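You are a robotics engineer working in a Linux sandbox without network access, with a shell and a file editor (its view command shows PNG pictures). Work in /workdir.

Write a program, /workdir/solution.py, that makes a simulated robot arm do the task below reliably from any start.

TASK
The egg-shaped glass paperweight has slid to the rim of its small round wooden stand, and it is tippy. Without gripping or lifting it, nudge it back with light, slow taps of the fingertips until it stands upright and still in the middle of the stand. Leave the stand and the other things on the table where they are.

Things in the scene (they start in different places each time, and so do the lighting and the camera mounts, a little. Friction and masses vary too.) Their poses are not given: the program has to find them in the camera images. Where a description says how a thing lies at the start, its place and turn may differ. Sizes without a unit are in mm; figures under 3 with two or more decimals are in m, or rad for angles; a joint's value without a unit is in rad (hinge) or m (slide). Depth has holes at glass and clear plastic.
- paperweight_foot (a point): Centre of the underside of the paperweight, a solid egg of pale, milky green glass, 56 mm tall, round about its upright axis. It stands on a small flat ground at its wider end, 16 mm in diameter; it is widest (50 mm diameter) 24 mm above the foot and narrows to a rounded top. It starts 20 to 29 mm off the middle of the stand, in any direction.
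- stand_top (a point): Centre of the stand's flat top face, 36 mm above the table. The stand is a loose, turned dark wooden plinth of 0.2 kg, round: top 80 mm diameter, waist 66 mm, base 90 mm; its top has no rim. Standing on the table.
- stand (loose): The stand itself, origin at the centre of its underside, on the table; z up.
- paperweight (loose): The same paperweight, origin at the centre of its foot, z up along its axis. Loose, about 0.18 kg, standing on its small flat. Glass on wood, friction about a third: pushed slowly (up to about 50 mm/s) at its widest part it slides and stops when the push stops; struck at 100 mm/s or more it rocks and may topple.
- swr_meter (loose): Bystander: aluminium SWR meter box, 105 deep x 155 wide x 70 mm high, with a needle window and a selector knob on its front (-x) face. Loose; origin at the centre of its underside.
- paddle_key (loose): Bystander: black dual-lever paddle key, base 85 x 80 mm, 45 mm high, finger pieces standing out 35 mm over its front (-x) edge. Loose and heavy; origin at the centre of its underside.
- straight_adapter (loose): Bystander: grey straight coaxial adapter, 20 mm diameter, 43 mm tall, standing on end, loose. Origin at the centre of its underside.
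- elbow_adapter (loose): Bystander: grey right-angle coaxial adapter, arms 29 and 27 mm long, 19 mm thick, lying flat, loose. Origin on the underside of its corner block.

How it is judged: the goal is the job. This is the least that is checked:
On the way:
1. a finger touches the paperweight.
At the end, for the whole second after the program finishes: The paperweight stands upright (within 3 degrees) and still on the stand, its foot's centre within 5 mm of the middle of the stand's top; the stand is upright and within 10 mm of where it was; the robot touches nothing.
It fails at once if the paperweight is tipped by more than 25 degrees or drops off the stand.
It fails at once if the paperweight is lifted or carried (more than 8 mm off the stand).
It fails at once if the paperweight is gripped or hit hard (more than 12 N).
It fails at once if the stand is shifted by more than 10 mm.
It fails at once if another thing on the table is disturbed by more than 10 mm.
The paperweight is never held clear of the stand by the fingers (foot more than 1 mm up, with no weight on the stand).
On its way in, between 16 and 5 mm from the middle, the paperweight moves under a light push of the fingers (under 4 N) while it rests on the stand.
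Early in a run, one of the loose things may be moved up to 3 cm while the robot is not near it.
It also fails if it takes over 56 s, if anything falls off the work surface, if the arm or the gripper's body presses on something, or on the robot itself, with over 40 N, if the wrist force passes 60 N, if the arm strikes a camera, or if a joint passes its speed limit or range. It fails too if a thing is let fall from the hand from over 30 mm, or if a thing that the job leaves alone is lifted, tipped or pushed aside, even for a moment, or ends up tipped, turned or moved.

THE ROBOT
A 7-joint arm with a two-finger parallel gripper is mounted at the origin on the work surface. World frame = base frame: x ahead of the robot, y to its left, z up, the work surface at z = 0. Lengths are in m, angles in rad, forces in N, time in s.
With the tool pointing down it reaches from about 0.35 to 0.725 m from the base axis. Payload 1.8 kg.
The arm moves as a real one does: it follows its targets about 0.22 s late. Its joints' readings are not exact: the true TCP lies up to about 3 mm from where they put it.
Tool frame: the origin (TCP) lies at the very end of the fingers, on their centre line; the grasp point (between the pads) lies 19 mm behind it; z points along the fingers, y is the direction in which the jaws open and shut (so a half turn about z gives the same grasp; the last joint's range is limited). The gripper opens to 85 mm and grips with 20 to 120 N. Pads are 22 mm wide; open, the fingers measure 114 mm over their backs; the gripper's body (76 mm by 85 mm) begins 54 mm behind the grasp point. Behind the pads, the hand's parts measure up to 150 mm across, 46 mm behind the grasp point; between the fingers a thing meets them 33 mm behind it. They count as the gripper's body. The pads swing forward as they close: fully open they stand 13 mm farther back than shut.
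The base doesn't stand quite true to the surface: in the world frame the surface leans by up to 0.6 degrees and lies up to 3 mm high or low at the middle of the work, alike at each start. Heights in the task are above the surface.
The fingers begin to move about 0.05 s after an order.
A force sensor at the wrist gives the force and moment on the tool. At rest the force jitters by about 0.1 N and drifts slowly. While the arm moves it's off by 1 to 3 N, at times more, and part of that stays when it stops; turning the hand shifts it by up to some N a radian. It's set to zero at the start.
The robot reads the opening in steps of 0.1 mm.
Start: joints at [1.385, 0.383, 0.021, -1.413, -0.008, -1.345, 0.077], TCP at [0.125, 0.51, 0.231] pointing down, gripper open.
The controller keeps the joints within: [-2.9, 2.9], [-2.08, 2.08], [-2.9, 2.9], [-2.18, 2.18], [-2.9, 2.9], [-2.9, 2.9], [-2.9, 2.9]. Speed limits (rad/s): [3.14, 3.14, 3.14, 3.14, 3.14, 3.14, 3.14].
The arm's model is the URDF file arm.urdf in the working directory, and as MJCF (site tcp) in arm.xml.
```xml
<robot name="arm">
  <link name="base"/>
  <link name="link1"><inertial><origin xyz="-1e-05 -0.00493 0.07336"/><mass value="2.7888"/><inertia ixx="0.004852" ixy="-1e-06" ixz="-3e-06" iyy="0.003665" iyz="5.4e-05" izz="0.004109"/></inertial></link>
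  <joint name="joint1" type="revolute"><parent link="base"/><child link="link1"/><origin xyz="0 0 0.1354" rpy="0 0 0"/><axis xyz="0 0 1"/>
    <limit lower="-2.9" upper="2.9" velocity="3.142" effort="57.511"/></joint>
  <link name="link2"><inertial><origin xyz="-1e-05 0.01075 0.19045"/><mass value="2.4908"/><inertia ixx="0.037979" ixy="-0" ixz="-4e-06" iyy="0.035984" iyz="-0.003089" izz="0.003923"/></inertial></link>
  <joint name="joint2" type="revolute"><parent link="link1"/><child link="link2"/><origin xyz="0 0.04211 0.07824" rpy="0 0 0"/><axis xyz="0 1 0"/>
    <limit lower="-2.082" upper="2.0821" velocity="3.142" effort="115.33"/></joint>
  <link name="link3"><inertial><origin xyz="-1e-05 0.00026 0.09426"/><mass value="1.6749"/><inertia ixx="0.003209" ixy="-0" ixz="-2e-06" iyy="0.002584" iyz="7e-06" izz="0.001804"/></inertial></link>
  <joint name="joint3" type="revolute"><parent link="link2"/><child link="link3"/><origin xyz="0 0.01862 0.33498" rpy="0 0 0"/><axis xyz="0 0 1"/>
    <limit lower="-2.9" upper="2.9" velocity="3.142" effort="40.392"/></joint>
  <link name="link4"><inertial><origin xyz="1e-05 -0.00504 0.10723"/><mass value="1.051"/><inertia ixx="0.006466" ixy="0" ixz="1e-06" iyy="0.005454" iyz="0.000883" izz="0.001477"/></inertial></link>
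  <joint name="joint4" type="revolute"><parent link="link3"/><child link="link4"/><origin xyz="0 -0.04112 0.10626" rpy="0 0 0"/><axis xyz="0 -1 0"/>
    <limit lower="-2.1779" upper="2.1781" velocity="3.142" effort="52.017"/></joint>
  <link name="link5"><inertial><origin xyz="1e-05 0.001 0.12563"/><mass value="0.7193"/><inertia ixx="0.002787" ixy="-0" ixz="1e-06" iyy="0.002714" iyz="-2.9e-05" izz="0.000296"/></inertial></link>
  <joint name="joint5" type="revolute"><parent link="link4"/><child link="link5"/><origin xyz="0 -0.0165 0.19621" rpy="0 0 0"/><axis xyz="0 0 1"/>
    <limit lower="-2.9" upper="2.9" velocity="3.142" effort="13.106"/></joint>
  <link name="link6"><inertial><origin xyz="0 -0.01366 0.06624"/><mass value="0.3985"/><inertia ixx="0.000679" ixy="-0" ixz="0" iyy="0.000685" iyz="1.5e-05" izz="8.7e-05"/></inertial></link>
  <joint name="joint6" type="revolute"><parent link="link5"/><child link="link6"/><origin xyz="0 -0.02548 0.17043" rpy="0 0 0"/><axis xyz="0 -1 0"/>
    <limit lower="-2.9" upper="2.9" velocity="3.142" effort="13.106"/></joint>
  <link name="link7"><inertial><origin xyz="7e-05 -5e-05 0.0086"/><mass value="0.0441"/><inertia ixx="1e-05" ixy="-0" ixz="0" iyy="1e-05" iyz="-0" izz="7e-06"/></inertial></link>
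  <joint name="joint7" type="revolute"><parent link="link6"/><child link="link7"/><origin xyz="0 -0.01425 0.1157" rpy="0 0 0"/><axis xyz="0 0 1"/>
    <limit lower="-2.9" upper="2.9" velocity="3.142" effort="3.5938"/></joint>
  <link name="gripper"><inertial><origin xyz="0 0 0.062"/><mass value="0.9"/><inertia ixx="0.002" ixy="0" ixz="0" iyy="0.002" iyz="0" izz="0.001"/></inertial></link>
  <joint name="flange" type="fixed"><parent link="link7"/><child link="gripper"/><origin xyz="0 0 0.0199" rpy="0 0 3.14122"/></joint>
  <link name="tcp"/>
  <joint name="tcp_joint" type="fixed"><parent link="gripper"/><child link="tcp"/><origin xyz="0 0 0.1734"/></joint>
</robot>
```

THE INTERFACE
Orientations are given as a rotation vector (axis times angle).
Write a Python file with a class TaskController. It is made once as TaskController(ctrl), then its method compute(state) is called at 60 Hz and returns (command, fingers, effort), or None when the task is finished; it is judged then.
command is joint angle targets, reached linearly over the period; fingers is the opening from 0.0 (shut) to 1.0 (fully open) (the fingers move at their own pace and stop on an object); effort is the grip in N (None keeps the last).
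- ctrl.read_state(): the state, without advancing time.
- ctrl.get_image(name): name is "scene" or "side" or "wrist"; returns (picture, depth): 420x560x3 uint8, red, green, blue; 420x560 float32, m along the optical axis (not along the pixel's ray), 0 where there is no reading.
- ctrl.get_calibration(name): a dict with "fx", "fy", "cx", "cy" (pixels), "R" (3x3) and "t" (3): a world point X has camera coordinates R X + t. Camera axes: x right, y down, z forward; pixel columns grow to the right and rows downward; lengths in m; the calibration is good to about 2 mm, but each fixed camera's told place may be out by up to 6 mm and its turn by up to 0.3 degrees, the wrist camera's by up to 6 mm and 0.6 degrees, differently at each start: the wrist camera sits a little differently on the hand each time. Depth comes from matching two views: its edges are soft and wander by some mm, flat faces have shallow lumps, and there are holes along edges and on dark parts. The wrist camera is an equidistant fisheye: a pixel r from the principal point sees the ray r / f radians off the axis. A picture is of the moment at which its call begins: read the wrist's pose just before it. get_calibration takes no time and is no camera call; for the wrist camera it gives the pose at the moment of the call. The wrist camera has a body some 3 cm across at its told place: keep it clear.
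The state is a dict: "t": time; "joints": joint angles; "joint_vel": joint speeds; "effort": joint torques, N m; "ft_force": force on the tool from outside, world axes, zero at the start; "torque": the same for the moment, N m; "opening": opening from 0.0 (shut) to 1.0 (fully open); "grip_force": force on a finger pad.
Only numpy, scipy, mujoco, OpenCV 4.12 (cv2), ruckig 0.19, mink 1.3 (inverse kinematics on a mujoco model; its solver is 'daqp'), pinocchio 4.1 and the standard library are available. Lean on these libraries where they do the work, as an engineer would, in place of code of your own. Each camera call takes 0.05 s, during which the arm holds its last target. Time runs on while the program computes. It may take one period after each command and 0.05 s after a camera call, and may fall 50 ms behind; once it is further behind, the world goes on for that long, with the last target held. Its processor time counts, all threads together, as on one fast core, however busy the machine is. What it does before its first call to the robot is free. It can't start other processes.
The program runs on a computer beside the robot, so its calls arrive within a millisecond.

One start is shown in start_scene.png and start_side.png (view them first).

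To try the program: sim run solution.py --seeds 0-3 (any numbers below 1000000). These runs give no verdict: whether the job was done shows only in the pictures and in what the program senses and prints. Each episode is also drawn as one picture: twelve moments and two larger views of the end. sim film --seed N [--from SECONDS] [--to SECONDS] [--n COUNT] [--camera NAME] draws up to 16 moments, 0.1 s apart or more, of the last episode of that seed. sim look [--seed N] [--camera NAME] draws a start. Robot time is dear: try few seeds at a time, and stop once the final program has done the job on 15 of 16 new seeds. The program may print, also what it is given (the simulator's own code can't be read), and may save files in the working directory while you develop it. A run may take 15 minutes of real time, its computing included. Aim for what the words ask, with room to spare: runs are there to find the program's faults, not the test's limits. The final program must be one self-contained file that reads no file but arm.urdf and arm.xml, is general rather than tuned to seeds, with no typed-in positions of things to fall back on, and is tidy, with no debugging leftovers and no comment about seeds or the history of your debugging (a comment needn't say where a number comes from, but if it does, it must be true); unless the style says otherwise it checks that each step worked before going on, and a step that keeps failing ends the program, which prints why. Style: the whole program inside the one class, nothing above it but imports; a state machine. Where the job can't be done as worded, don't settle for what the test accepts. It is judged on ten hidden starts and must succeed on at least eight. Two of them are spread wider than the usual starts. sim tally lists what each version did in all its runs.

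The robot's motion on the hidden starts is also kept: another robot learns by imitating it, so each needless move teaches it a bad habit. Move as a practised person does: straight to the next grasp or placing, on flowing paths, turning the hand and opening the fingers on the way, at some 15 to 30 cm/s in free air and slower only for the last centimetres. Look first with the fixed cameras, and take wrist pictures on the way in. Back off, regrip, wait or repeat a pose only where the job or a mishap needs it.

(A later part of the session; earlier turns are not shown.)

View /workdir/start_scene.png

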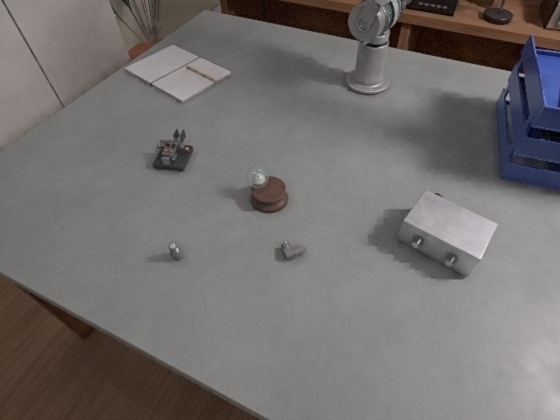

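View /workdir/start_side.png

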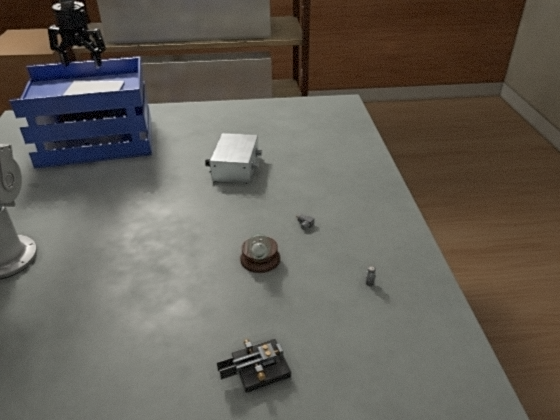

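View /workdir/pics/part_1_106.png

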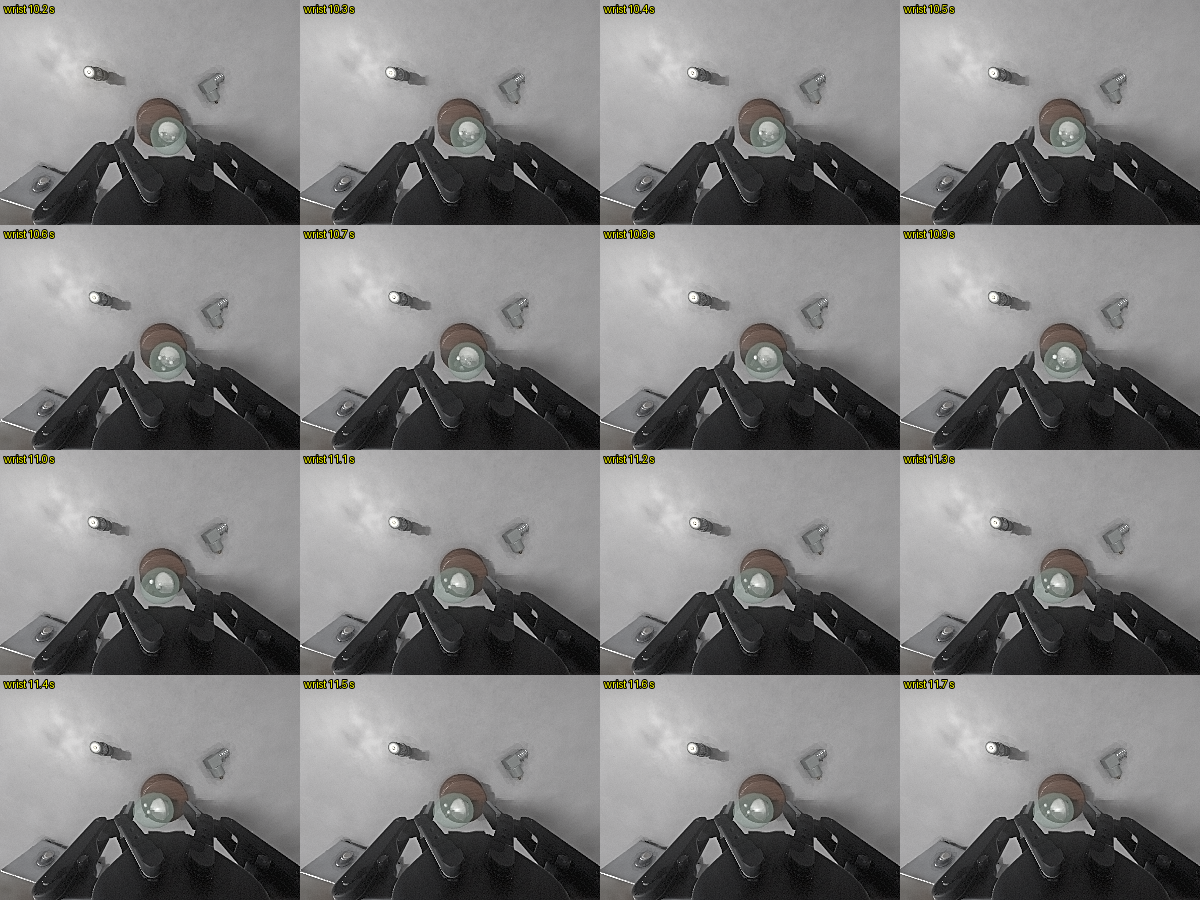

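```bash
cd /workdir; python3 - <<'E'
s=open('solution.py').read()
def R(a,b):
    global s
    assert s.count(a)==1,a
    s=s.replace(a,b)
R("    TAP_LENGTH = 0.011\n","    TAP_LENGTH = 0.006          # less than it takes to lean the egg past its balance\n    TAP_SINK = 0.006            # a sinking pad holds the foot flat; a rising one rolls the egg\n    TOUCH_SLACK = 0.004         # most by which the touch may differ from the nominal one\n")
R("PAD_HEIGHT = 0.014          # pad ends above the stand's top","PAD_HEIGHT = 0.016          # pad ends above the stand's top at the start of a tap")
R("MAX_TAPS = 10","MAX_TAPS = 14")
R("TAP_SPEED = 0.015 ","TAP_SPEED = 0.018 ")
R('''        self._slide((end - self.command)[:2] @ self.push, self.TAP_SPEED)
''','''        self._slide((end - self.command)[:2] @ self.push, end[2] - self.TAP_SINK, self.TAP_SPEED)
''')
R("self._slide(-self.EASE_GAP, self.NEAR_SPEED)","self._slide(-self.EASE_GAP, self._work_height(), self.NEAR_SPEED)")
R('''    def _slide(self, distance, speed):
        self._start_path([self.command, self.command + [*distance * self.push, 0, 0]], speed)
''','''    def _slide(self, distance, height, speed):
        """Move straight along the push direction, ending at the given height."""
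        end = [*(self.command[:2] + distance * self.push), height, self.command[3]]
        self._start_path([self.command, end], speed)
''')
R("self.PAD_HEIGHT - 0.005)","self.PAD_HEIGHT - self.TAP_SINK - 0.002)")
R('''        ahead = (self.last_tap - self.seen.egg) @ self.push
''','''        ahead = np.clip((self.last_tap - self.seen.egg) @ self.push,
                        self.TOUCH - self.TOUCH_SLACK, self.TOUCH + self.TOUCH_SLACK)
''')
R('''        # For each pad, how far the TCP is ahead of the egg's axis when the two touch.
        self.touch = dict.fromkeys((-1, 1), self.OPENING / 2 - self.EGG_RADIUS)
''','''        self.touch = {-1: self.TOUCH, 1: self.TOUCH}    # as learnt for each pad
''')
R("    TOUCH_SLACK","    TOUCH = OPENING / 2 - EGG_RADIUS    # TCP ahead of the egg's axis when a pad touches it\n    TOUCH_SLACK")
open('solution.py','w').write(s)
E
for k in -0.004 0.0 0.006; do echo SINK $k; (cat solution.py devtail.py tilt.py; echo "    TAP_SINK=$k"; [ $k = -0.004 ] && echo "    PAD_HEIGHT=0.012"; echo "    def _map_obstacles(s,p): pass") > dev.py; sim run dev.py --seeds 106 | grep -v -e LOOK -e APPR| cut -c1-100; done; python3 tr2.py -1
```

```text
SINK -0.004
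seed 106: ran (17.18 s)
  peaks (forces smoothed over 0.04 s; joint_speed as a share of its limit): {'wrist_N': 1.75, 'joint
  printed:
    4.88 CHECK egg [679.4 -33.6] off [ -7. -27.] top 36.8 sc 0.56 shift 0.9 contact 12.0 obst 0 28ms
    6.43 TAP egg [680.3 -29.6] off [ -6. -23.] top 36.7 sc 0.60 shift 0.9 contact 12.0 obst 0 16ms
    7.22 CHECK egg [680.9 -30. ] off [ -5.5 -23.5] top 36.7 sc 0.58 shift 0.9 contact 12.0 obst 0 19
    8.13 TAP egg [682.3 -24.9] off [ -4.  -18.5] top 36.8 sc 0.56 shift 0.9 contact 13.8 obst 0 23ms
    8.80 CHECK egg [682.2 -26.5] off [ -4.5 -20. ] top 36.8 sc 0.56 shift 0.9 contact 13.8 obst 0 23
    9.92 TAP egg [683.6 -19.5] off [ -2.5 -13. ] top 36.7 sc 0.50 shift 0.9 contact 14.8 obst 0 30ms
    10.72 CHECK egg [682.4 -20.4] off [ -4. -14.] top 36.7 sc 0.53 shift 0.9 contact 14.8 obst 0 31m
    11.70 TAP egg [685.6 -14.9] off [-1. -9.] top 36.6 sc 0.46 shift 0.9 contact 14.0 obst 0 27ms
    12.38 CHECK egg [684.9 -16.4] off [ -1.5 -10. ] top 36.6 sc 0.48 shift 0.9 contact 14.0 obst 0 2
    13.88 TAP None shift 0.9 contact 14.3 obst 0 36ms
    14.50 CHECK None shift 0.9 contact 14.3 obst 0 27ms
    Mishap: the paperweight is not to be seen standing between the fingers.
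    14.57 CHECK None shift 0.9 contact 14.3 obst 0 23ms
    Mishap: the paperweight is not to be seen standing between the fingers.
    14.63 CHECK None shift 0.9 contact 14.3 obst 0 31ms
    Mishap: the paperweight is not to be seen standing between the fingers.
    14.70 CHECK None shift 0.9 contact 14.3 obst 0 27ms
    Mishap: the paperweight is not to be seen standing between the fingers.
    Stopped: the paperweight is not to be seen standing between the fingers.
seed 106 drawn, picture: /workdir/pics/film_44_106.png
1 run
SINK 0.0
seed 106: ran (23.45 s)
  peaks (forces smoothed over 0.04 s; joint_speed as a share of its limit): {'wrist_N': 1.77, 'joint
  printed:
    4.87 CHECK egg [679.4 -33.5] off [ -7. -27.] top 36.8 sc 0.57 shift 0.9 contact 12.0 obst 0 23ms
    6.37 TAP egg [680.6 -29.6] off [ -6. -23.] top 36.8 sc 0.60 shift 0.9 contact 12.0 obst 0 19ms
    7.17 CHECK egg [680.6 -30.2] off [ -5.5 -23.5] top 36.8 sc 0.59 shift 0.9 contact 12.0 obst 0 20
    8.53 TAP egg [682.2 -23.7] off [ -4.5 -17.5] top 36.8 sc 0.55 shift 0.9 contact 14.0 obst 0 27ms
    9.13 CHECK egg [682.1 -26.1] off [ -4.5 -20. ] top 36.7 sc 0.57 shift 0.9 contact 14.0 obst 0 23
    10.15 TAP egg [683.8 -19.8] off [ -2.5 -13.5] top 36.7 sc 0.52 shift 0.9 contact 14.5 obst 0 26m
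    10.95 CHECK egg [683.6 -20.8] off [ -3.  -14.5] top 36.7 sc 0.52 shift 0.9 contact 14.5 obst 0 1
    12.10 TAP egg [684.9 -14.2] off [-1.5 -8. ] top 36.7 sc 0.47 shift 0.9 contact 14.1 obst 0 20ms
    12.63 CHECK egg [685.  -16.5] off [ -1.5 -10.5] top 36.6 sc 0.49 shift 0.9 contact 14.1 obst 0 1
    13.62 TAP egg [686.4  -8.8] off [ 0.  -2.5] top 36.7 sc 0.42 shift 0.9 contact 14.5 obst 0 27ms
    14.20 CHECK egg [686.2 -11.6] off [-0.5 -5.5] top 36.6 sc 0.45 shift 0.9 contact 14.5 obst 0 27m
    15.37 TAP egg [687.5  -4.6] off [1.  1.5] top 36.6 sc 0.40 shift 0.9 contact 14.8 obst 0 31ms
    16.13 CHECK egg [687.   -6.2] off [0.5 0. ] top 36.6 sc 0.41 shift 0.9 contact 14.8 obst 0 23ms
    17.20 VERIFY egg [685.5 -11.4] off [-0.5 -5.5] top 36.6 sc 0.45 shift 0.9 contact 14.9 obst 0 15
    Mishap: the paperweight does not stay in the middle.
    18.77 CHECK egg [686.1 -12.1] off [ 0. -6.] top 36.6 sc 0.46 shift 0.9 contact 14.9 obst 0 19ms
    20.17 TAP egg [686.7  -4.5] off [0.5 1.5] top 36.6 sc 0.41 shift 0.9 contact 14.9 obst 0 23ms
    20.93 CHECK egg [686.8  -5.2] off [0. 1.] top 36.6 sc 0.41 shift 0.9 contact 14.9 obst 0 23ms
    22.00 VERIFY egg [686.5  -5. ] off [0. 1.] top 36.6 sc 0.43 shift 0.9 contact 13.8 obst 0 12ms
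    Done: 1.0 mm off the middle, 7 taps.
seed 106 drawn, picture: /workdir/pics/film_45_106.png
1 run
SINK 0.006
seed 106: ran (20.27 s)
  peaks (forces smoothed over 0.04 s; joint_speed as a share of its limit): {'wrist_N': 1.77, 'joint
  printed:
    4.87 CHECK egg [679.4 -33.5] off [ -7. -27.] top 36.8 sc 0.57 shift 0.9 contact 12.0 obst 0 23ms
    6.37 TAP egg [681.  -29.7] off [ -5.5 -23. ] top 36.8 sc 0.59 shift 0.9 contact 12.0 obst 0 19ms
    7.12 CHECK egg [680.9 -29.3] off [ -5.5 -23. ] top 36.8 sc 0.57 shift 0.9 contact 12.0 obst 0 15
    8.25 TAP egg [682.2 -23.9] off [ -4.  -17.5] top 36.7 sc 0.55 shift 0.9 contact 13.1 obst 0 27ms
    9.03 CHECK egg [682.  -23.2] off [ -4.5 -17. ] top 36.7 sc 0.54 shift 0.9 contact 13.1 obst 0 15
    10.17 TAP egg [683. -18.] off [ -3.5 -12. ] top 36.7 sc 0.52 shift 0.9 contact 12.8 obst 0 27ms
    10.95 CHECK egg [682.8 -17.4] off [ -3.5 -11.5] top 36.7 sc 0.51 shift 0.9 contact 12.8 obst 0 3
    12.07 TAP egg [683.3 -13.9] off [-3.  -7.5] top 36.6 sc 0.50 shift 0.9 contact 12.9 obst 0 30ms
    12.85 CHECK egg [683.1 -13.3] off [-3. -7.] top 36.6 sc 0.49 shift 0.9 contact 12.9 obst 0 19ms
    13.97 TAP egg [683.8 -10.1] off [-3. -4.] top 36.6 sc 0.47 shift 0.9 contact 12.9 obst 0 31ms
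    14.75 CHECK egg [683.6  -9.4] off [-3. -3.] top 36.6 sc 0.47 shift 0.9 contact 12.9 obst 0 20ms
       TURN -30 deg
    15.97 CHECK egg [683.3  -9.5] off [-3. -3.] top 36.8 sc 0.45 shift 0.9 contact 12.7 obst 0 27ms
    17.00 TAP egg [685.9  -7.2] off [-0.5 -0.5] top 36.6 sc 0.42 shift 0.9 contact 12.7 obst 0 19ms
    17.77 CHECK egg [685.9  -6.6] off [-0.5  0. ] top 36.6 sc 0.42 shift 0.9 contact 12.7 obst 0 23m
    18.82 VERIFY egg [686.   -6.3] off [-0.5  0. ] top 36.8 sc 0.43 shift 0.9 contact 13.1 obst 0 15
    Done: 0.5 mm off the middle, 6 taps.
seed 106 drawn, picture: /workdir/pics/film_46_106.png
1 run
```

```bash
cd /workdir; python3 - <<'E'
s=open('solution.py').read()
def R(a,b):
    global s
    assert s.count(a)==1,a
    s=s.replace(a,b)
R("self.seen.top + self.PAD_HEIGHT - self.TAP_SINK - 0.002)","self.seen.top + 0.003)")
R("(distance > self.STAND_RADIUS) &","(distance > self.STAND_RADIUS + 0.005) &")
R('''    flat of one fingertip; the other finger stays clear. The wrist camera checks each tap.
''','''    flat of one fingertip, in short strokes that slope down a little; the other finger
    stays clear. The wrist camera checks each tap.
''')
R('''"""Take the pad off the egg, so that it stands by itself for the picture."""''','''"""Draw the pad back and up, so that the egg stands by itself for the picture."""''')
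open('solution.py','w').write(s)
E
cat solution.py devtail.py tilt.py > dev.py; sim run dev.py --seeds 1,4,9,21 | grep -v -e LOOK -e APPR| cut -c1-120; sed -i 's/pl(t,100+E\[:,0\]\*10,(0,0,255))/pl(t,300+(H[:,2]-C[20,2])*1e4,(0,0,255));pl(t,300+(C[:,2]-C[20,2])*1e4,(200,150,255))/; s/t\*220/t*160/' tr2.py; python3 tr2.py -1 -2 -3 -4
```

View /workdir/o.png

```text
seed 1: ran (14.02 s)
  peaks (forces smoothed over 0.04 s; joint_speed as a share of its limit): {'wrist_N': 1.72, 'joint_speed': 0.25}
  printed:
    3.97 CHECK egg [583.1 197.9] off [22.5  0.5] top 33.9 sc 0.53 shift -3.9 contact 12.0 obst 2663 31ms
    5.17 TAP egg [578.8 198.4] off [18.5  1. ] top 33.9 sc 0.55 shift -3.9 contact 12.0 obst 2663 28ms
    5.87 CHECK egg [577.5 198.3] off [17.  1.] top 33.9 sc 0.52 shift -3.9 contact 12.0 obst 2663 35ms
    7.02 TAP egg [573.1 198.7] off [12.5  1.5] top 33.7 sc 0.51 shift -3.9 contact 12.0 obst 2663 27ms
    7.73 CHECK egg [571.8 198.8] off [11.   1.5] top 33.9 sc 0.48 shift -3.9 contact 12.0 obst 2663 19ms
       TURN 6 deg
    9.08 TAP egg [567.7 198.1] off [7.  0.5] top 33.9 sc 0.47 shift -3.9 contact 12.0 obst 2663 27ms
    9.75 CHECK egg [566.3 197.7] off [5.5 0.5] top 33.9 sc 0.46 shift -3.9 contact 12.0 obst 2663 23ms
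    10.85 TAP egg [562.2 196.9] off [ 1.5 -0.5] top 33.8 sc 0.44 shift -3.9 contact 11.9 obst 2663 31ms
    11.52 CHECK egg [560.9 196.7] off [ 0. -1.] top 33.7 sc 0.42 shift -3.9 contact 11.9 obst 2663 27ms
    12.57 VERIFY egg [560.9 196. ] off [-0.5 -1. ] top 34.0 sc 0.44 shift -3.9 contact 11.9 obst 2663 11ms
    Done: 1.1 mm off the middle, 4 taps.
seed 4: ran (18.43 s)
  peaks (forces smoothed over 0.04 s; joint_speed as a share of its limit): {'wrist_N': 2.1, 'joint_speed': 0.16}
  printed:
    4.85 CHECK egg [688.3 -25.6] off [ -1.  -24.5] top 30.1 sc 0.52 shift -0.0 contact 12.0 obst 52 19ms
    6.55 TAP egg [688.6 -22.3] off [ -0.5 -21. ] top 30.0 sc 0.56 shift -0.0 contact 12.0 obst 52 28ms
    7.43 CHECK egg [688.2 -21.3] off [ -1.  -20.5] top 30.1 sc 0.54 shift -0.0 contact 12.0 obst 52 46ms
    8.60 TAP egg [688.7 -16.6] off [ -0.5 -16. ] top 30.0 sc 0.54 shift -0.0 contact 12.7 obst 52 19ms
    9.45 CHECK egg [688.5 -16.4] off [ -0.5 -15.5] top 30.0 sc 0.52 shift -0.0 contact 12.7 obst 52 33ms
    10.78 TAP egg [688.8 -12.1] off [ -0.5 -11.5] top 29.9 sc 0.52 shift -0.0 contact 12.9 obst 52 31ms
    11.63 CHECK egg [688.6 -12. ] off [ -0.5 -11.5] top 30.0 sc 0.50 shift -0.0 contact 12.9 obst 52 31ms
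    12.92 TAP egg [688.8  -5.9] off [-0.5 -5.5] top 29.9 sc 0.46 shift -0.0 contact 13.7 obst 52 34ms
    13.80 CHECK egg [688.4  -5.5] off [-1. -5.] top 29.9 sc 0.46 shift -0.0 contact 13.7 obst 52 19ms
    15.07 TAP egg [ 6.885e+02 -5.000e-01] off [-1.  0.] top 29.9 sc 0.43 shift -0.0 contact 12.9 obst 52 26ms
    15.93 CHECK egg [ 6.881e+02 -3.000e-01] off [-1.  0.] top 30.0 sc 0.42 shift -0.0 contact 12.9 obst 52 24ms
    16.98 VERIFY egg [ 6.873e+02 -4.000e-01] off [-1.5  0.5] top 30.2 sc 0.45 shift -0.0 contact 12.7 obst 52 15ms
    Done: 1.6 mm off the middle, 5 taps.
seed 9: ran (16.47 s)
  peaks (forces smoothed over 0.04 s; joint_speed as a share of its limit): {'wrist_N': 1.74, 'joint_speed': 0.18}
  printed:
    5.00 CHECK egg [ 523.4 -164.4] off [ 20.5 -15.5] top 36.5 sc 0.54 shift 2.0 contact 12.0 obst 0 25ms
    6.17 TAP egg [ 520.8 -162.6] off [ 18. -14.] top 36.3 sc 0.58 shift 2.0 contact 12.0 obst 0 27ms
    6.85 CHECK egg [ 519.8 -162. ] off [ 16.5 -13. ] top 36.3 sc 0.56 shift 2.0 contact 12.0 obst 0 28ms
    7.95 TAP egg [ 516.5 -159.4] off [ 14. -11.] top 36.4 sc 0.55 shift 2.0 contact 12.8 obst 0 27ms
    8.63 CHECK egg [ 515.5 -158.8] off [ 12.5 -10. ] top 36.4 sc 0.53 shift 2.0 contact 12.8 obst 0 25ms
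    9.72 TAP egg [ 512.4 -156.2] off [ 9.5 -7.5] top 36.3 sc 0.52 shift 2.0 contact 12.7 obst 0 15ms
    10.40 CHECK egg [ 511.4 -155.5] off [ 8.5 -7. ] top 36.4 sc 0.50 shift 2.0 contact 12.7 obst 0 24ms
    11.50 TAP egg [ 508.1 -152.6] off [ 5.5 -4. ] top 36.4 sc 0.48 shift 2.0 contact 12.8 obst 0 29ms
    12.22 CHECK egg [ 507.2 -151.9] off [ 4.5 -3.5] top 36.5 sc 0.47 shift 2.0 contact 12.8 obst 0 28ms
    13.27 TAP egg [ 503.8 -148.8] off [ 1.  -0.5] top 36.5 sc 0.43 shift 2.0 contact 12.8 obst 0 16ms
    13.97 CHECK egg [ 502.9 -148.3] off [0. 0.] top 36.4 sc 0.42 shift 2.0 contact 12.8 obst 0 27ms
    15.02 VERIFY egg [ 503.1 -148.5] off [0. 0.] top 36.9 sc 0.43 shift 2.0 contact 12.8 obst 0 11ms
    Done: 0.0 mm off the middle, 5 taps.
seed 21: ran (17.67 s)
  peaks (forces smoothed over 0.04 s; joint_speed as a share of its limit): {'wrist_N': 1.73, 'joint_speed': 0.17}
  printed:
    4.45 CHECK egg [568.7  18.5] off [-11.5  23. ] top 35.4 sc 0.52 shift -0.2 contact 12.0 obst 0 31ms
    5.80 TAP egg [571.6  14.1] off [-9. 19.] top 35.4 sc 0.52 shift -0.2 contact 12.0 obst 0 31ms
    6.68 CHECK egg [571.4  13.5] off [-9. 18.] top 35.4 sc 0.51 shift -0.2 contact 12.0 obst 0 18ms
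    7.88 TAP egg [573.9   9.7] off [-6.5 14.5] top 35.4 sc 0.49 shift -0.2 contact 11.5 obst 0 43ms
    8.73 CHECK egg [573.8   9.1] off [-6.5 14. ] top 35.4 sc 0.49 shift -0.2 contact 11.5 obst 0 27ms
    10.00 TAP egg [575.9   5.2] off [-4.5 10. ] top 35.4 sc 0.46 shift -0.2 contact 11.5 obst 0 31ms
    10.87 CHECK egg [575.8   4.7] off [-4.5  9.5] top 35.3 sc 0.45 shift -0.2 contact 11.5 obst 0 15ms
    12.12 TAP egg [5.779e+02 2.000e-01] off [-2.5  5. ] top 35.4 sc 0.42 shift -0.2 contact 11.8 obst 0 19ms
    13.05 CHECK egg [ 5.776e+02 -3.000e-01] off [-3.  5.] top 35.4 sc 0.42 shift -0.2 contact 11.8 obst 0 27ms
    14.25 TAP egg [579.8  -5.3] off [-0.5 -0.5] top 35.2 sc 0.39 shift -0.2 contact 11.8 obst 0 31ms
    15.17 CHECK egg [579.7  -5.9] off [-0.5 -1. ] top 35.4 sc 0.39 shift -0.2 contact 11.8 obst 0 19ms
    16.22 VERIFY egg [579.7  -6.7] off [-0.5 -1. ] top 35.2 sc 0.44 shift -0.2 contact 11.7 obst 0 19ms
    Done: 1.1 mm off the middle, 5 taps.
seed 1 drawn, picture: /workdir/pics/film_50_1.png
seed 4 drawn, picture: /workdir/pics/film_50_4.png
seed 9 drawn, picture: /workdir/pics/film_50_9.png
seed 21 drawn, picture: /workdir/pics/film_50_21.png
4 run
```

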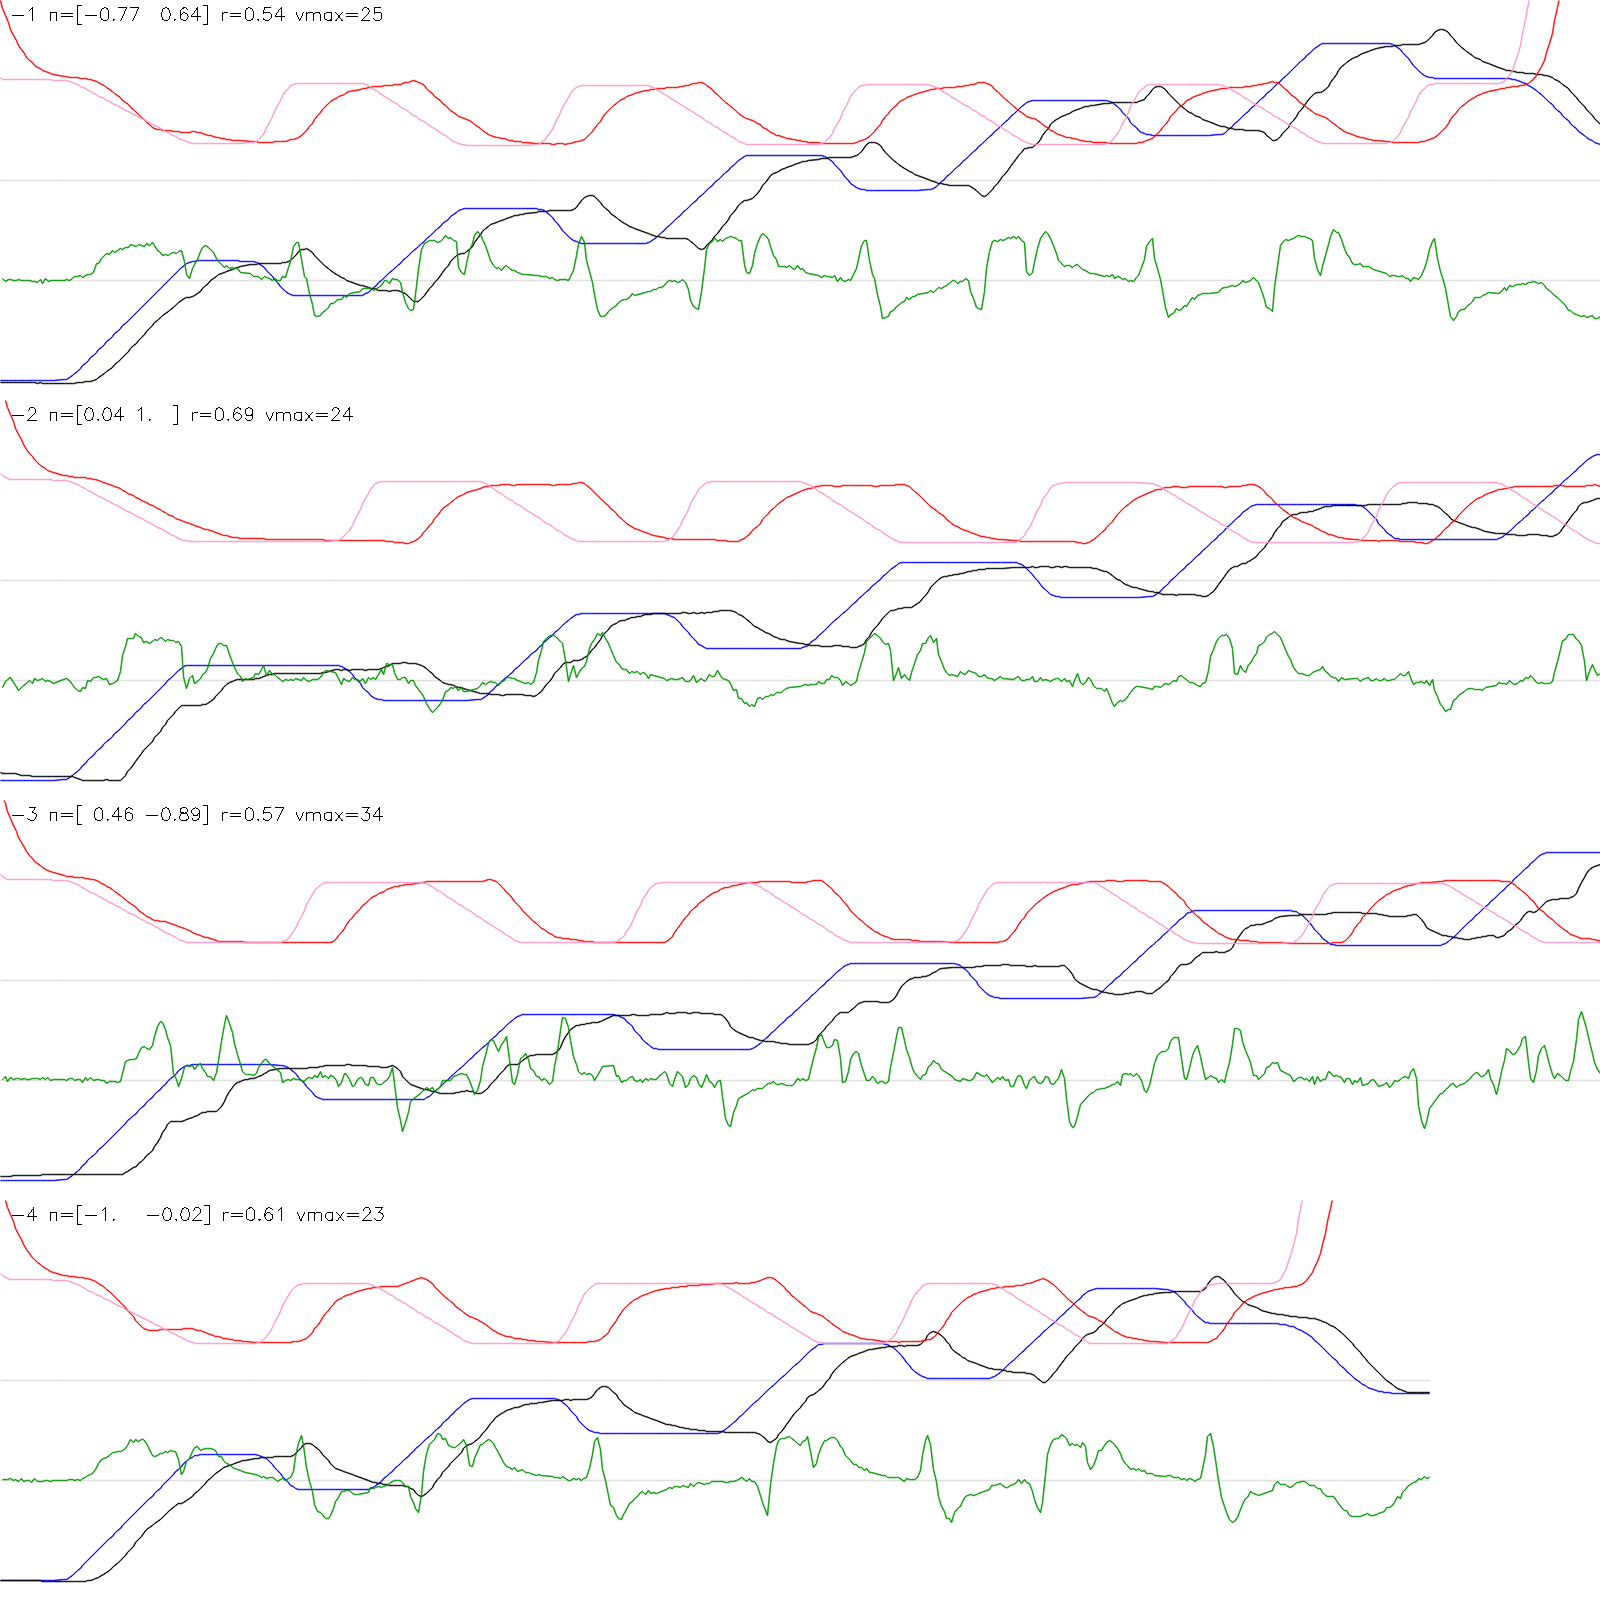

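```bash
cd /workdir; sed -n 1,305p solution.py; awk 'length>104' solution.py; sim run solution.py --seeds 200-207 | grep -v drawn
```

```text
from types import SimpleNamespace

import cv2
import mink
import mujoco
import numpy as np
import ruckig
from scipy.interpolate import BPoly
from scipy.optimize import least_squares


class TaskController:
    """Taps a glass egg to the middle of its stand.

    The hand comes down open around the egg and nudges it at its widest part with the
    flat of one fingertip, in short strokes that slope down a little; the other finger
    stays clear. The wrist camera checks each tap.

        LOOK -> APPROACH -> CHECK -> LEAVE -> VERIFY
                            CHECK -> [TURN] -> TAP -> EASE -> CHECK

    A hand pose is (x, y, z, yaw) of the TCP, pointing down. Units are m, rad, s and N.
    """

    PERIOD = 1 / 60
    TIME_LIMIT = 48.0
    MAX_MISHAPS = 3
    MAX_TAPS = 14

    # The things. Heights on the egg are above its foot.
    EGG_RADIUS = 0.025
    EGG_WIDEST = 0.024
    EGG_HEIGHT = 0.056
    STAND_RADIUS = 0.040
    STAND_HEIGHT = 0.036

    # The hand.
    FULL_OPENING = 0.085
    OPENING = 0.074
    PAD_SETBACK = 0.009         # pad ends behind the TCP at OPENING
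    FINGER_THICKNESS = 0.0145
    FINGER_HALF_WIDTH = 0.014
    MAX_TWIST = 2.7             # of the hand against the arm, inside the last joint's range

    # The nudging.
    PAD_HEIGHT = 0.016          # pad ends above the stand's top at the start of a tap
    ENTRY_RISE = 0.055          # straight last part of the way down; it starts above the egg
    LEAVE_RISE = 0.080
    ENTRY_GAP = 0.007           # pad to egg on the way down
    EASE_GAP = 0.0035           # pad to egg between taps
    TAP_LENGTH = 0.006          # less than it takes to lean the egg past its balance
    TAP_SINK = 0.006            # a sinking pad holds the foot flat; a rising one rolls the egg
    TOUCH = OPENING / 2 - EGG_RADIUS    # TCP ahead of the egg's axis when a pad touches it
    TOUCH_SLACK = 0.004         # most by which the touch may differ from the nominal one
    AIM_TOLERANCE = 0.0012      # sideways miss that is not worth a turn of the hand
    LARGE_TURN = 0.4            # the camera's mount error turns too, so look again after it
    CENTRED = 0.0025
    ACCEPTED = 0.0035
    BUMP_FORCE = 8.0

    # The motion.
    FREE_SPEED = 0.28
    NEAR_SPEED = 0.06
    TAP_SPEED = 0.018           # leaves room for the joints' jerk as they break free
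    TURN_RATE = 1.5
    ACCELERATION = 0.7
    GLIDE = 0.18                # gentle braking into the place around the egg
    PICTURE_MARKS = (0.19, 0.11)    # way left to go at the wrist pictures

    def __init__(self, ctrl):
        self.ctrl = ctrl
        model = mujoco.MjModel.from_xml_path("arm.xml")
        self.arm = mink.Configuration(model)
        self.measured = mink.Configuration(model)
        self.hand_task = mink.FrameTask("tcp", "site", position_cost=1.0, orientation_cost=0.3)
        self.elbow_task = mink.PostureTask(model, cost=[0, 0, 0.01, 0, 0.01, 0, 0])
        self.limits = [mink.ConfigurationLimit(model)]

        # Five independent axes: the way along the path, and a shift of the whole path.
        self.planner = ruckig.Ruckig(5, self.PERIOD)
        self.plan = ruckig.InputParameter(5)
        self.step = ruckig.OutputParameter(5)
        self.plan.synchronization = ruckig.Synchronization.No
        self.plan.max_acceleration = [self.ACCELERATION, 0.5, 0.5, 0.5, 4.0]
        self.plan.max_jerk = [5.0, 5.0, 5.0, 5.0, 30.0]

        self.egg_levels = np.linspace(0.0, self.EGG_HEIGHT, 29)
        rise = self.egg_levels - self.EGG_WIDEST
        half_axis = np.where(rise > 0, self.EGG_HEIGHT - self.EGG_WIDEST, self.EGG_RADIUS)
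        self.egg_radii = self.EGG_RADIUS * np.sqrt(np.clip(1 - (rise / half_axis) ** 2, 0, 1))

        self.rays = {name: self._pixel_rays(name) for name in ("scene", "side", "wrist")}
        self.camera_shift = 0.0         # error of the wrist camera along the jaws
        self.obstacles = np.empty((0, 2))
        self.seen = None                # latest sighting of the egg and the stand
        self.touch = {-1: self.TOUCH, 1: self.TOUCH}    # as learnt for each pad
        self.last_tap = None
        self.taps = 0
        self.mishaps = 0
        self.failure = None
        self.yaw = self.pad = self.push = None      # the aim of the next tap
        self.sighted = False            # whether the wrist camera has found the egg
        self.marks = []
        self.next_picture = 0.0

        state = ctrl.read_state()
        self.force = np.zeros(3)
        self._sense(state)
        self.arm.update(state["joints"])
        self.elbow_task.set_target(state["joints"])
        self.command = self.hand.copy()
        self._start_path([self.command, self.command], self.NEAR_SPEED)

        self.states = {
            "LOOK": self._look, "APPROACH": self._approach, "CHECK": self._check,
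            "TURN": self._turn, "TAP": self._tap, "EASE": self._ease,
            "LEAVE": self._leave, "VERIFY": self._verify,
        }
        self.phase = "LOOK"

    def compute(self, state):
        self._sense(state)
        if self.time > self.TIME_LIMIT and not self.failure:
            self.failure = "out of time"
            self.phase = self._begin_leave()
        self.phase = self.states[self.phase]()
        if self.phase == "DONE":
            if self.failure:
                print(f"Stopped: {self.failure}.")
            return None
        return self._advance(), self.OPENING / self.FULL_OPENING, None

    # ------------------------------------------------------------------ states

    def _look(self):
        """Find the egg and the stand with the fixed cameras."""
        sightings = [self._find(self._picture(name)) for name in ("scene", "side")]
        sightings = [s for s in sightings if s]
        if not sightings:
            self._note_mishap("the fixed cameras show no paperweight on a stand")
            return "DONE" if self.failure else "LOOK"
        best = max(sightings, key=lambda s: s.score)
        agreeing = [s for s in sightings if np.linalg.norm(s.egg - best.egg) < 0.025]
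        self.seen = SimpleNamespace(**{
            key: np.mean([getattr(s, key) for s in agreeing], axis=0)
            for key in ("egg", "stand", "top")})
        # Either finger can push: keep both the hand's turn and the wrist's twist small.
        swing = self._azimuth(self.seen.egg) - self._azimuth(self.command)
        return self._begin_approach(self.command[3] + 0.6 * swing, sighted=False)

    def _begin_approach(self, yaw, sighted):
        """Sweep over at the present height, then curve down around the egg."""
        if not self._aim(yaw):
            return "DONE"
        goal = self._pose_at(-self.ENTRY_GAP)
        self._start_path(self._swoop(self.command, goal), self.FREE_SPEED, self.GLIDE)
        self.sighted = sighted
        self.marks = [] if sighted else list(self.PICTURE_MARKS)
        return "APPROACH"

    def _approach(self):
        """Follow the path and bend it to what the wrist camera sees on the way."""
        left = self.lengths[-1] - self.plan.current_position[0]
        at_entry = left < self.ENTRY_RISE + 0.002
        if self.marks and left < self.marks[0]:
            self.marks.pop(0)
            self._look_ahead()
        elif at_entry and not self.sighted and self.time > self.next_picture:
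            self._look_ahead()
            if not self.sighted:
                self._note_mishap("the wrist camera shows no paperweight on the way in")
        if self.failure:
            return self._begin_leave()

        # The fingers pass the egg's top only once they are lined up with it.
        shift_left = np.subtract(self.plan.target_position, self.plan.current_position)[1:]
        lined_up = self.sighted and np.linalg.norm(shift_left * [1, 1, 0, self.EGG_RADIUS]) < 0.004
        if not lined_up and left < self.ENTRY_RISE + 0.04:
            self._run_to(self.lengths[-1] - self.ENTRY_RISE, self.ACCELERATION)
        else:
            self._run_to(self.lengths[-1], self.GLIDE)

        if not at_entry:
            self.rest_force = self.force
        elif self._bumped():
            return self._abort("the fingers met something on the way down")
        return "CHECK" if lined_up and self._arrived(0.001) else "APPROACH"

    def _look_ahead(self):
        """Take a wrist picture from above and shift the path's end to suit."""
        picture = self._picture("wrist")
        self.next_picture = self.time + 0.4
        self._calibrate_on_pads(picture)
        seen = self._find(picture)
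        if not seen:
            return
        self.seen, self.sighted = seen, True
        self._map_obstacles(picture)
        if self._aim(self.yaw):
            shift = self._pose_at(-self.ENTRY_GAP) - self.path[-1]
            self.plan.target_position = [self.plan.target_position[0], *shift]

    def _check(self):
        """See where the egg stands now, then tap again or leave."""
        seen = self._find(self._picture("wrist"))
        if not seen:
            self._note_mishap("the paperweight is not to be seen standing between the fingers")
            return self._begin_leave() if self.failure else "CHECK"
        before, self.seen = self.seen, seen
        if self.last_tap is not None:
            self._learn_from_tap(before)
        if self.failure or self._off_centre() < self.CENTRED:
            return self._begin_leave()
        if self.taps >= self.MAX_TAPS:
            self.failure = f"the paperweight is still off centre after {self.taps} taps"
            return self._begin_leave()
        if not self._aim(self.command[3], self.AIM_TOLERANCE):
            return self._begin_leave()
        ready = self._pose_at(-self.EASE_GAP)
        off_pad = abs(self._cross(self.push, ready[:2] - self.command[:2]))
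        if self.yaw != self.command[3] or off_pad > 0.004:
            self._start_path([self.command, ready], self.NEAR_SPEED)
            return "TURN"
        return self._begin_tap()

    def _learn_from_tap(self, before):
        """The egg stopped where the pad stopped, which tells where the two touch."""
        ahead = np.clip((self.last_tap - self.seen.egg) @ self.push,
                        self.TOUCH - self.TOUCH_SLACK, self.TOUCH + self.TOUCH_SLACK)
        self.last_tap = None
        if np.linalg.norm(self.seen.stand - before.stand) > 0.004:
            self.failure = "the stand moved under a tap"
        elif (self.seen.egg - before.egg) @ self.push > 0.001:
            self.touch[self.pad] = ahead
        else:
            self.touch[self.pad] = max(self.touch[self.pad], ahead)
            self._note_mishap("taps do not move the paperweight")

    def _turn(self):
        """Swing the pad round the egg until it faces the middle of the stand."""
        if self._bumped():
            return self._abort("the fingers met something while turning")
        if abs(self.path[-1, 3] - self.path[0, 3]) > self.LARGE_TURN:
            return "CHECK" if self._arrived(0.001) else "TURN"
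        return self._begin_tap() if self._finished() else "TURN"

    def _begin_tap(self):
        """Share the way that is left into equal taps and make the first of them."""
        way = (self.seen.stand - self.seen.egg) @ self.push
        end = self._pose_at(way / np.ceil(way / self.TAP_LENGTH))
        self._slide((end - self.command)[:2] @ self.push, end[2] - self.TAP_SINK, self.TAP_SPEED)
        self.taps += 1
        return "TAP"

    def _tap(self):
        """Push slowly until the arm has really made the stroke."""
        if self._bumped():
            self._note_mishap("a tap met too much resistance")
            self.command[:2] = self.hand[:2]
        elif self._arrived(0.0007):
            self.last_tap = self.command[:2].copy()
        else:
            return "TAP"
        self._slide(-self.EASE_GAP, self._work_height(), self.NEAR_SPEED)
        return "EASE"

    def _ease(self):
        """Draw the pad back and up, so that the egg stands by itself for the picture."""
        return "CHECK" if self._arrived(self.EASE_GAP - 0.0015) else "EASE"

    def _begin_leave(self):
        """Rise until the fingers are well above the egg, drawing the pad away from it."""
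        end = self.command - [*self.ENTRY_GAP * self.push, 0, 0]
        end[2] = max(end[2], self._work_height() + self.LEAVE_RISE)
        self._start_path([self.command, end], self.FREE_SPEED / 1.5)
        self.last_tap = None
        return "LEAVE"

    def _leave(self):
        if not self._arrived(0.003):
            return "LEAVE"
        return "DONE" if self.failure else "VERIFY"

    def _verify(self):
        """With the hand clear, confirm the result, or go down again."""
        seen = self._find(self._picture("wrist"))
        if not seen:
            self._note_mishap("the paperweight is not to be seen standing on the stand")
            return "DONE" if self.failure else "VERIFY"
        self.seen = seen
        if self._off_centre() < self.ACCEPTED:
            print(f"Done: {self._off_centre() * 1000:.1f} mm off the middle, {self.taps} taps.")
            return "DONE"
        self._note_mishap("the paperweight does not stay in the middle")
        return "DONE" if self.failure else self._begin_approach(self.command[3], sighted=True)

    def _note_mishap(self, why):
        print(f"Mishap: {why}.")
        self.mishaps += 1
        if self.mishaps > self.MAX_MISHAPS:
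            self.failure = why

    def _abort(self, why):
        """Drop the present move where the hand really is, and back out."""
        self._note_mishap(why)
        votes = ((heights > -step_down) & (heights < 0.006)).astype(np.float32) - (heights <= -step_down)
        disc = (np.hypot(*np.mgrid[-radius:radius + 1, -radius:radius + 1]) <= radius).astype(np.float32)
seed 200: ran (15.75 s)
  peaks (forces smoothed over 0.04 s; joint_speed as a share of its limit): {'wrist_N': 1.73, 'joint_speed': 0.18}
  printed:
    Done: 0.5 mm off the middle, 5 taps.
seed 201: ran (16.82 s)
  peaks (forces smoothed over 0.04 s; joint_speed as a share of its limit): {'wrist_N': 1.73, 'joint_speed': 0.17}
  printed:
    Done: 1.4 mm off the middle, 5 taps.
seed 202: ran (18.3 s)
  peaks (forces smoothed over 0.04 s; joint_speed as a share of its limit): {'wrist_N': 1.73, 'joint_speed': 0.34}
  printed:
    Done: 0.0 mm off the middle, 5 taps.
seed 203: ran (15.95 s)
  peaks (forces smoothed over 0.04 s; joint_speed as a share of its limit): {'wrist_N': 1.73, 'joint_speed': 0.2}
  printed:
    Done: 0.0 mm off the middle, 5 taps.
seed 204: ran (16.93 s)
  peaks (forces smoothed over 0.04 s; joint_speed as a share of its limit): {'wrist_N': 1.73, 'joint_speed': 0.17}
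  printed:
    Done: 1.5 mm off the middle, 5 taps.
seed 205: ran (16.35 s)
  peaks (forces smoothed over 0.04 s; joint_speed as a share of its limit): {'wrist_N': 1.85, 'joint_speed': 0.16}
  printed:
    Done: 0.5 mm off the middle, 5 taps.
seed 206: ran (18.42 s)
  peaks (forces smoothed over 0.04 s; joint_speed as a share of its limit): {'wrist_N': 1.72, 'joint_speed': 0.25}
  printed:
    Done: 0.5 mm off the middle, 6 taps.
seed 207: ran (17.02 s)
  peaks (forces smoothed over 0.04 s; joint_speed as a share of its limit): {'wrist_N': 1.73, 'joint_speed': 0.21}
  printed:
    Done: 0.5 mm off the middle, 6 taps.
8 run
```

```bash
cd /workdir; sim run solution.py --seeds 208-215 | grep -v -e drawn -e printed; sim tally | tail -8; python3 - <<'E'
import cv2,glob,numpy as np
T=[]
for s in range(200,216):
    im=cv2.imread(sorted(glob.glob(f'pics/film_*_{s}.png'))[-1])
    w=cv2.resize(im[835:965,250:380],(225,225),interpolation=cv2.INTER_CUBIC)
    d=cv2.addWeighted(im[0:225,0:300],.5,im[450:675,900:1200],.5,0)[:,20:280]
    T.append(np.hstack([w,d]))
cv2.imwrite('o.png',np.vstack([np.hstack(T[i:i+4]) for i in range(0,16,4)]))
E
```

View /workdir/o.png

```text
seed 208: ran (19.0 s)
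  peaks (forces smoothed over 0.04 s; joint_speed as a share of its limit): {'wrist_N': 1.97, 'joint_speed': 0.16}
    Done: 0.5 mm off the middle, 5 taps.
seed 209: ran (13.98 s)
  peaks (forces smoothed over 0.04 s; joint_speed as a share of its limit): {'wrist_N': 1.69, 'joint_speed': 0.3}
    Done: 0.5 mm off the middle, 4 taps.
seed 210: ran (15.32 s)
  peaks (forces smoothed over 0.04 s; joint_speed as a share of its limit): {'wrist_N': 1.73, 'joint_speed': 0.17}
    Done: 1.1 mm off the middle, 4 taps.
seed 211: ran (15.37 s)
  peaks (forces smoothed over 0.04 s; joint_speed as a share of its limit): {'wrist_N': 1.86, 'joint_speed': 0.2}
    Done: 1.1 mm off the middle, 4 taps.
seed 212: ran (14.48 s)
  peaks (forces smoothed over 0.04 s; joint_speed as a share of its limit): {'wrist_N': 1.74, 'joint_speed': 0.18}
    Done: 2.1 mm off the middle, 4 taps.
seed 213: ran (16.75 s)
  peaks (forces smoothed over 0.04 s; joint_speed as a share of its limit): {'wrist_N': 1.73, 'joint_speed': 0.17}
    Done: 1.0 mm off the middle, 5 taps.
seed 214: ran (17.5 s)
  peaks (forces smoothed over 0.04 s; joint_speed as a share of its limit): {'wrist_N': 1.73, 'joint_speed': 0.18}
    Done: 0.7 mm off the middle, 5 taps.
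seed 215: ran (16.6 s)
  peaks (forces smoothed over 0.04 s; joint_speed as a share of its limit): {'wrist_N': 1.72, 'joint_speed': 0.2}
    Done: 1.0 mm off the middle, 5 taps.
8 run
version 9, dev.py: 1 runs, on seeds 22; peak wrist force 2 N, highest fall 0 mm, largest shift of a thing to be left alone 0 mm
version 10, solution.py: 8 runs, on seeds 100-107; peak wrist force 2 N, highest fall 1 mm, largest shift of a thing to be left alone 0 mm
version 11, dev.py: 2 runs, on seeds 103,106; peak wrist force 2 N, highest fall 1 mm, largest shift of a thing to be left alone 0 mm
version 12, dev.py: 1 runs, on seeds 106; peak wrist force 2 N, highest fall 0 mm, largest shift of a thing to be left alone 0 mm
version 13, dev.py: 1 runs, on seeds 106; peak wrist force 2 N, highest fall 0 mm, largest shift of a thing to be left alone 0 mm
version 14, dev.py: 1 runs, on seeds 106; peak wrist force 2 N, highest fall 0 mm, largest shift of a thing to be left alone 0 mm
version 15, dev.py: 4 runs, on seeds 1,4,9,21; peak wrist force 2 N, highest fall 0 mm, largest shift of a thing to be left alone 0 mm
version 16, solution.py as it stands: 16 runs, on seeds 200-215; peak wrist force 2 N, highest fall 0 mm, largest shift of a thing to be left alone 0 mm
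```

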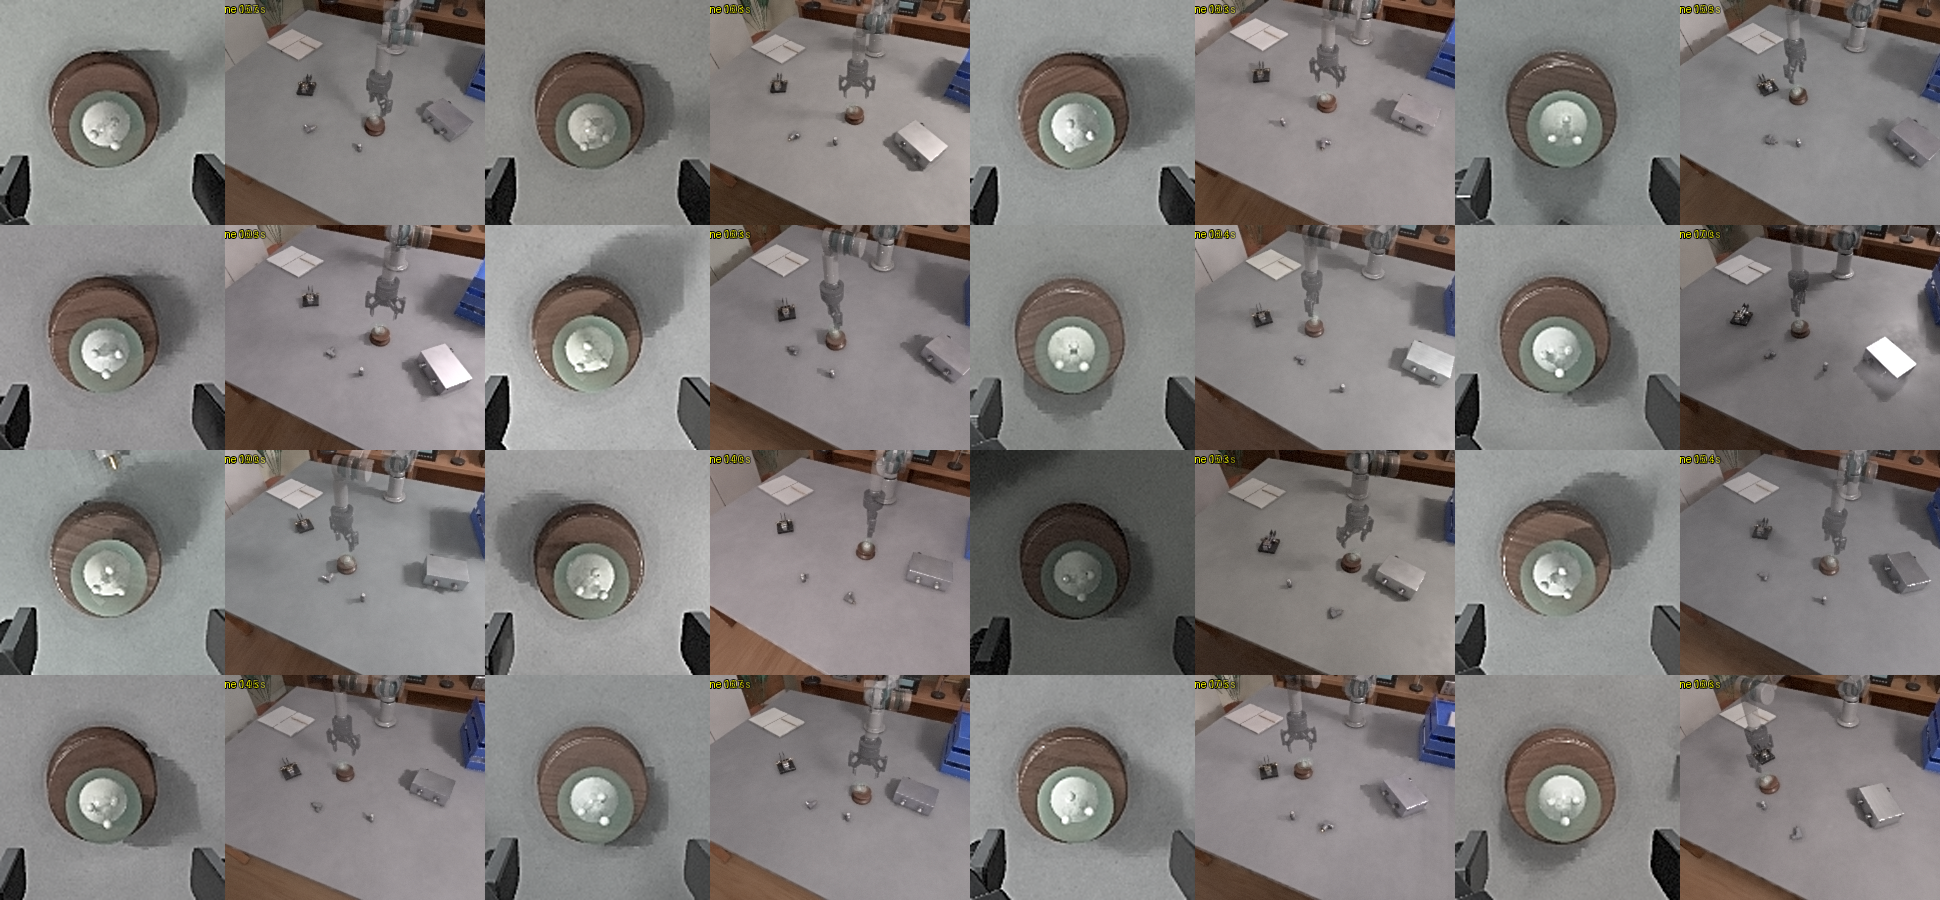

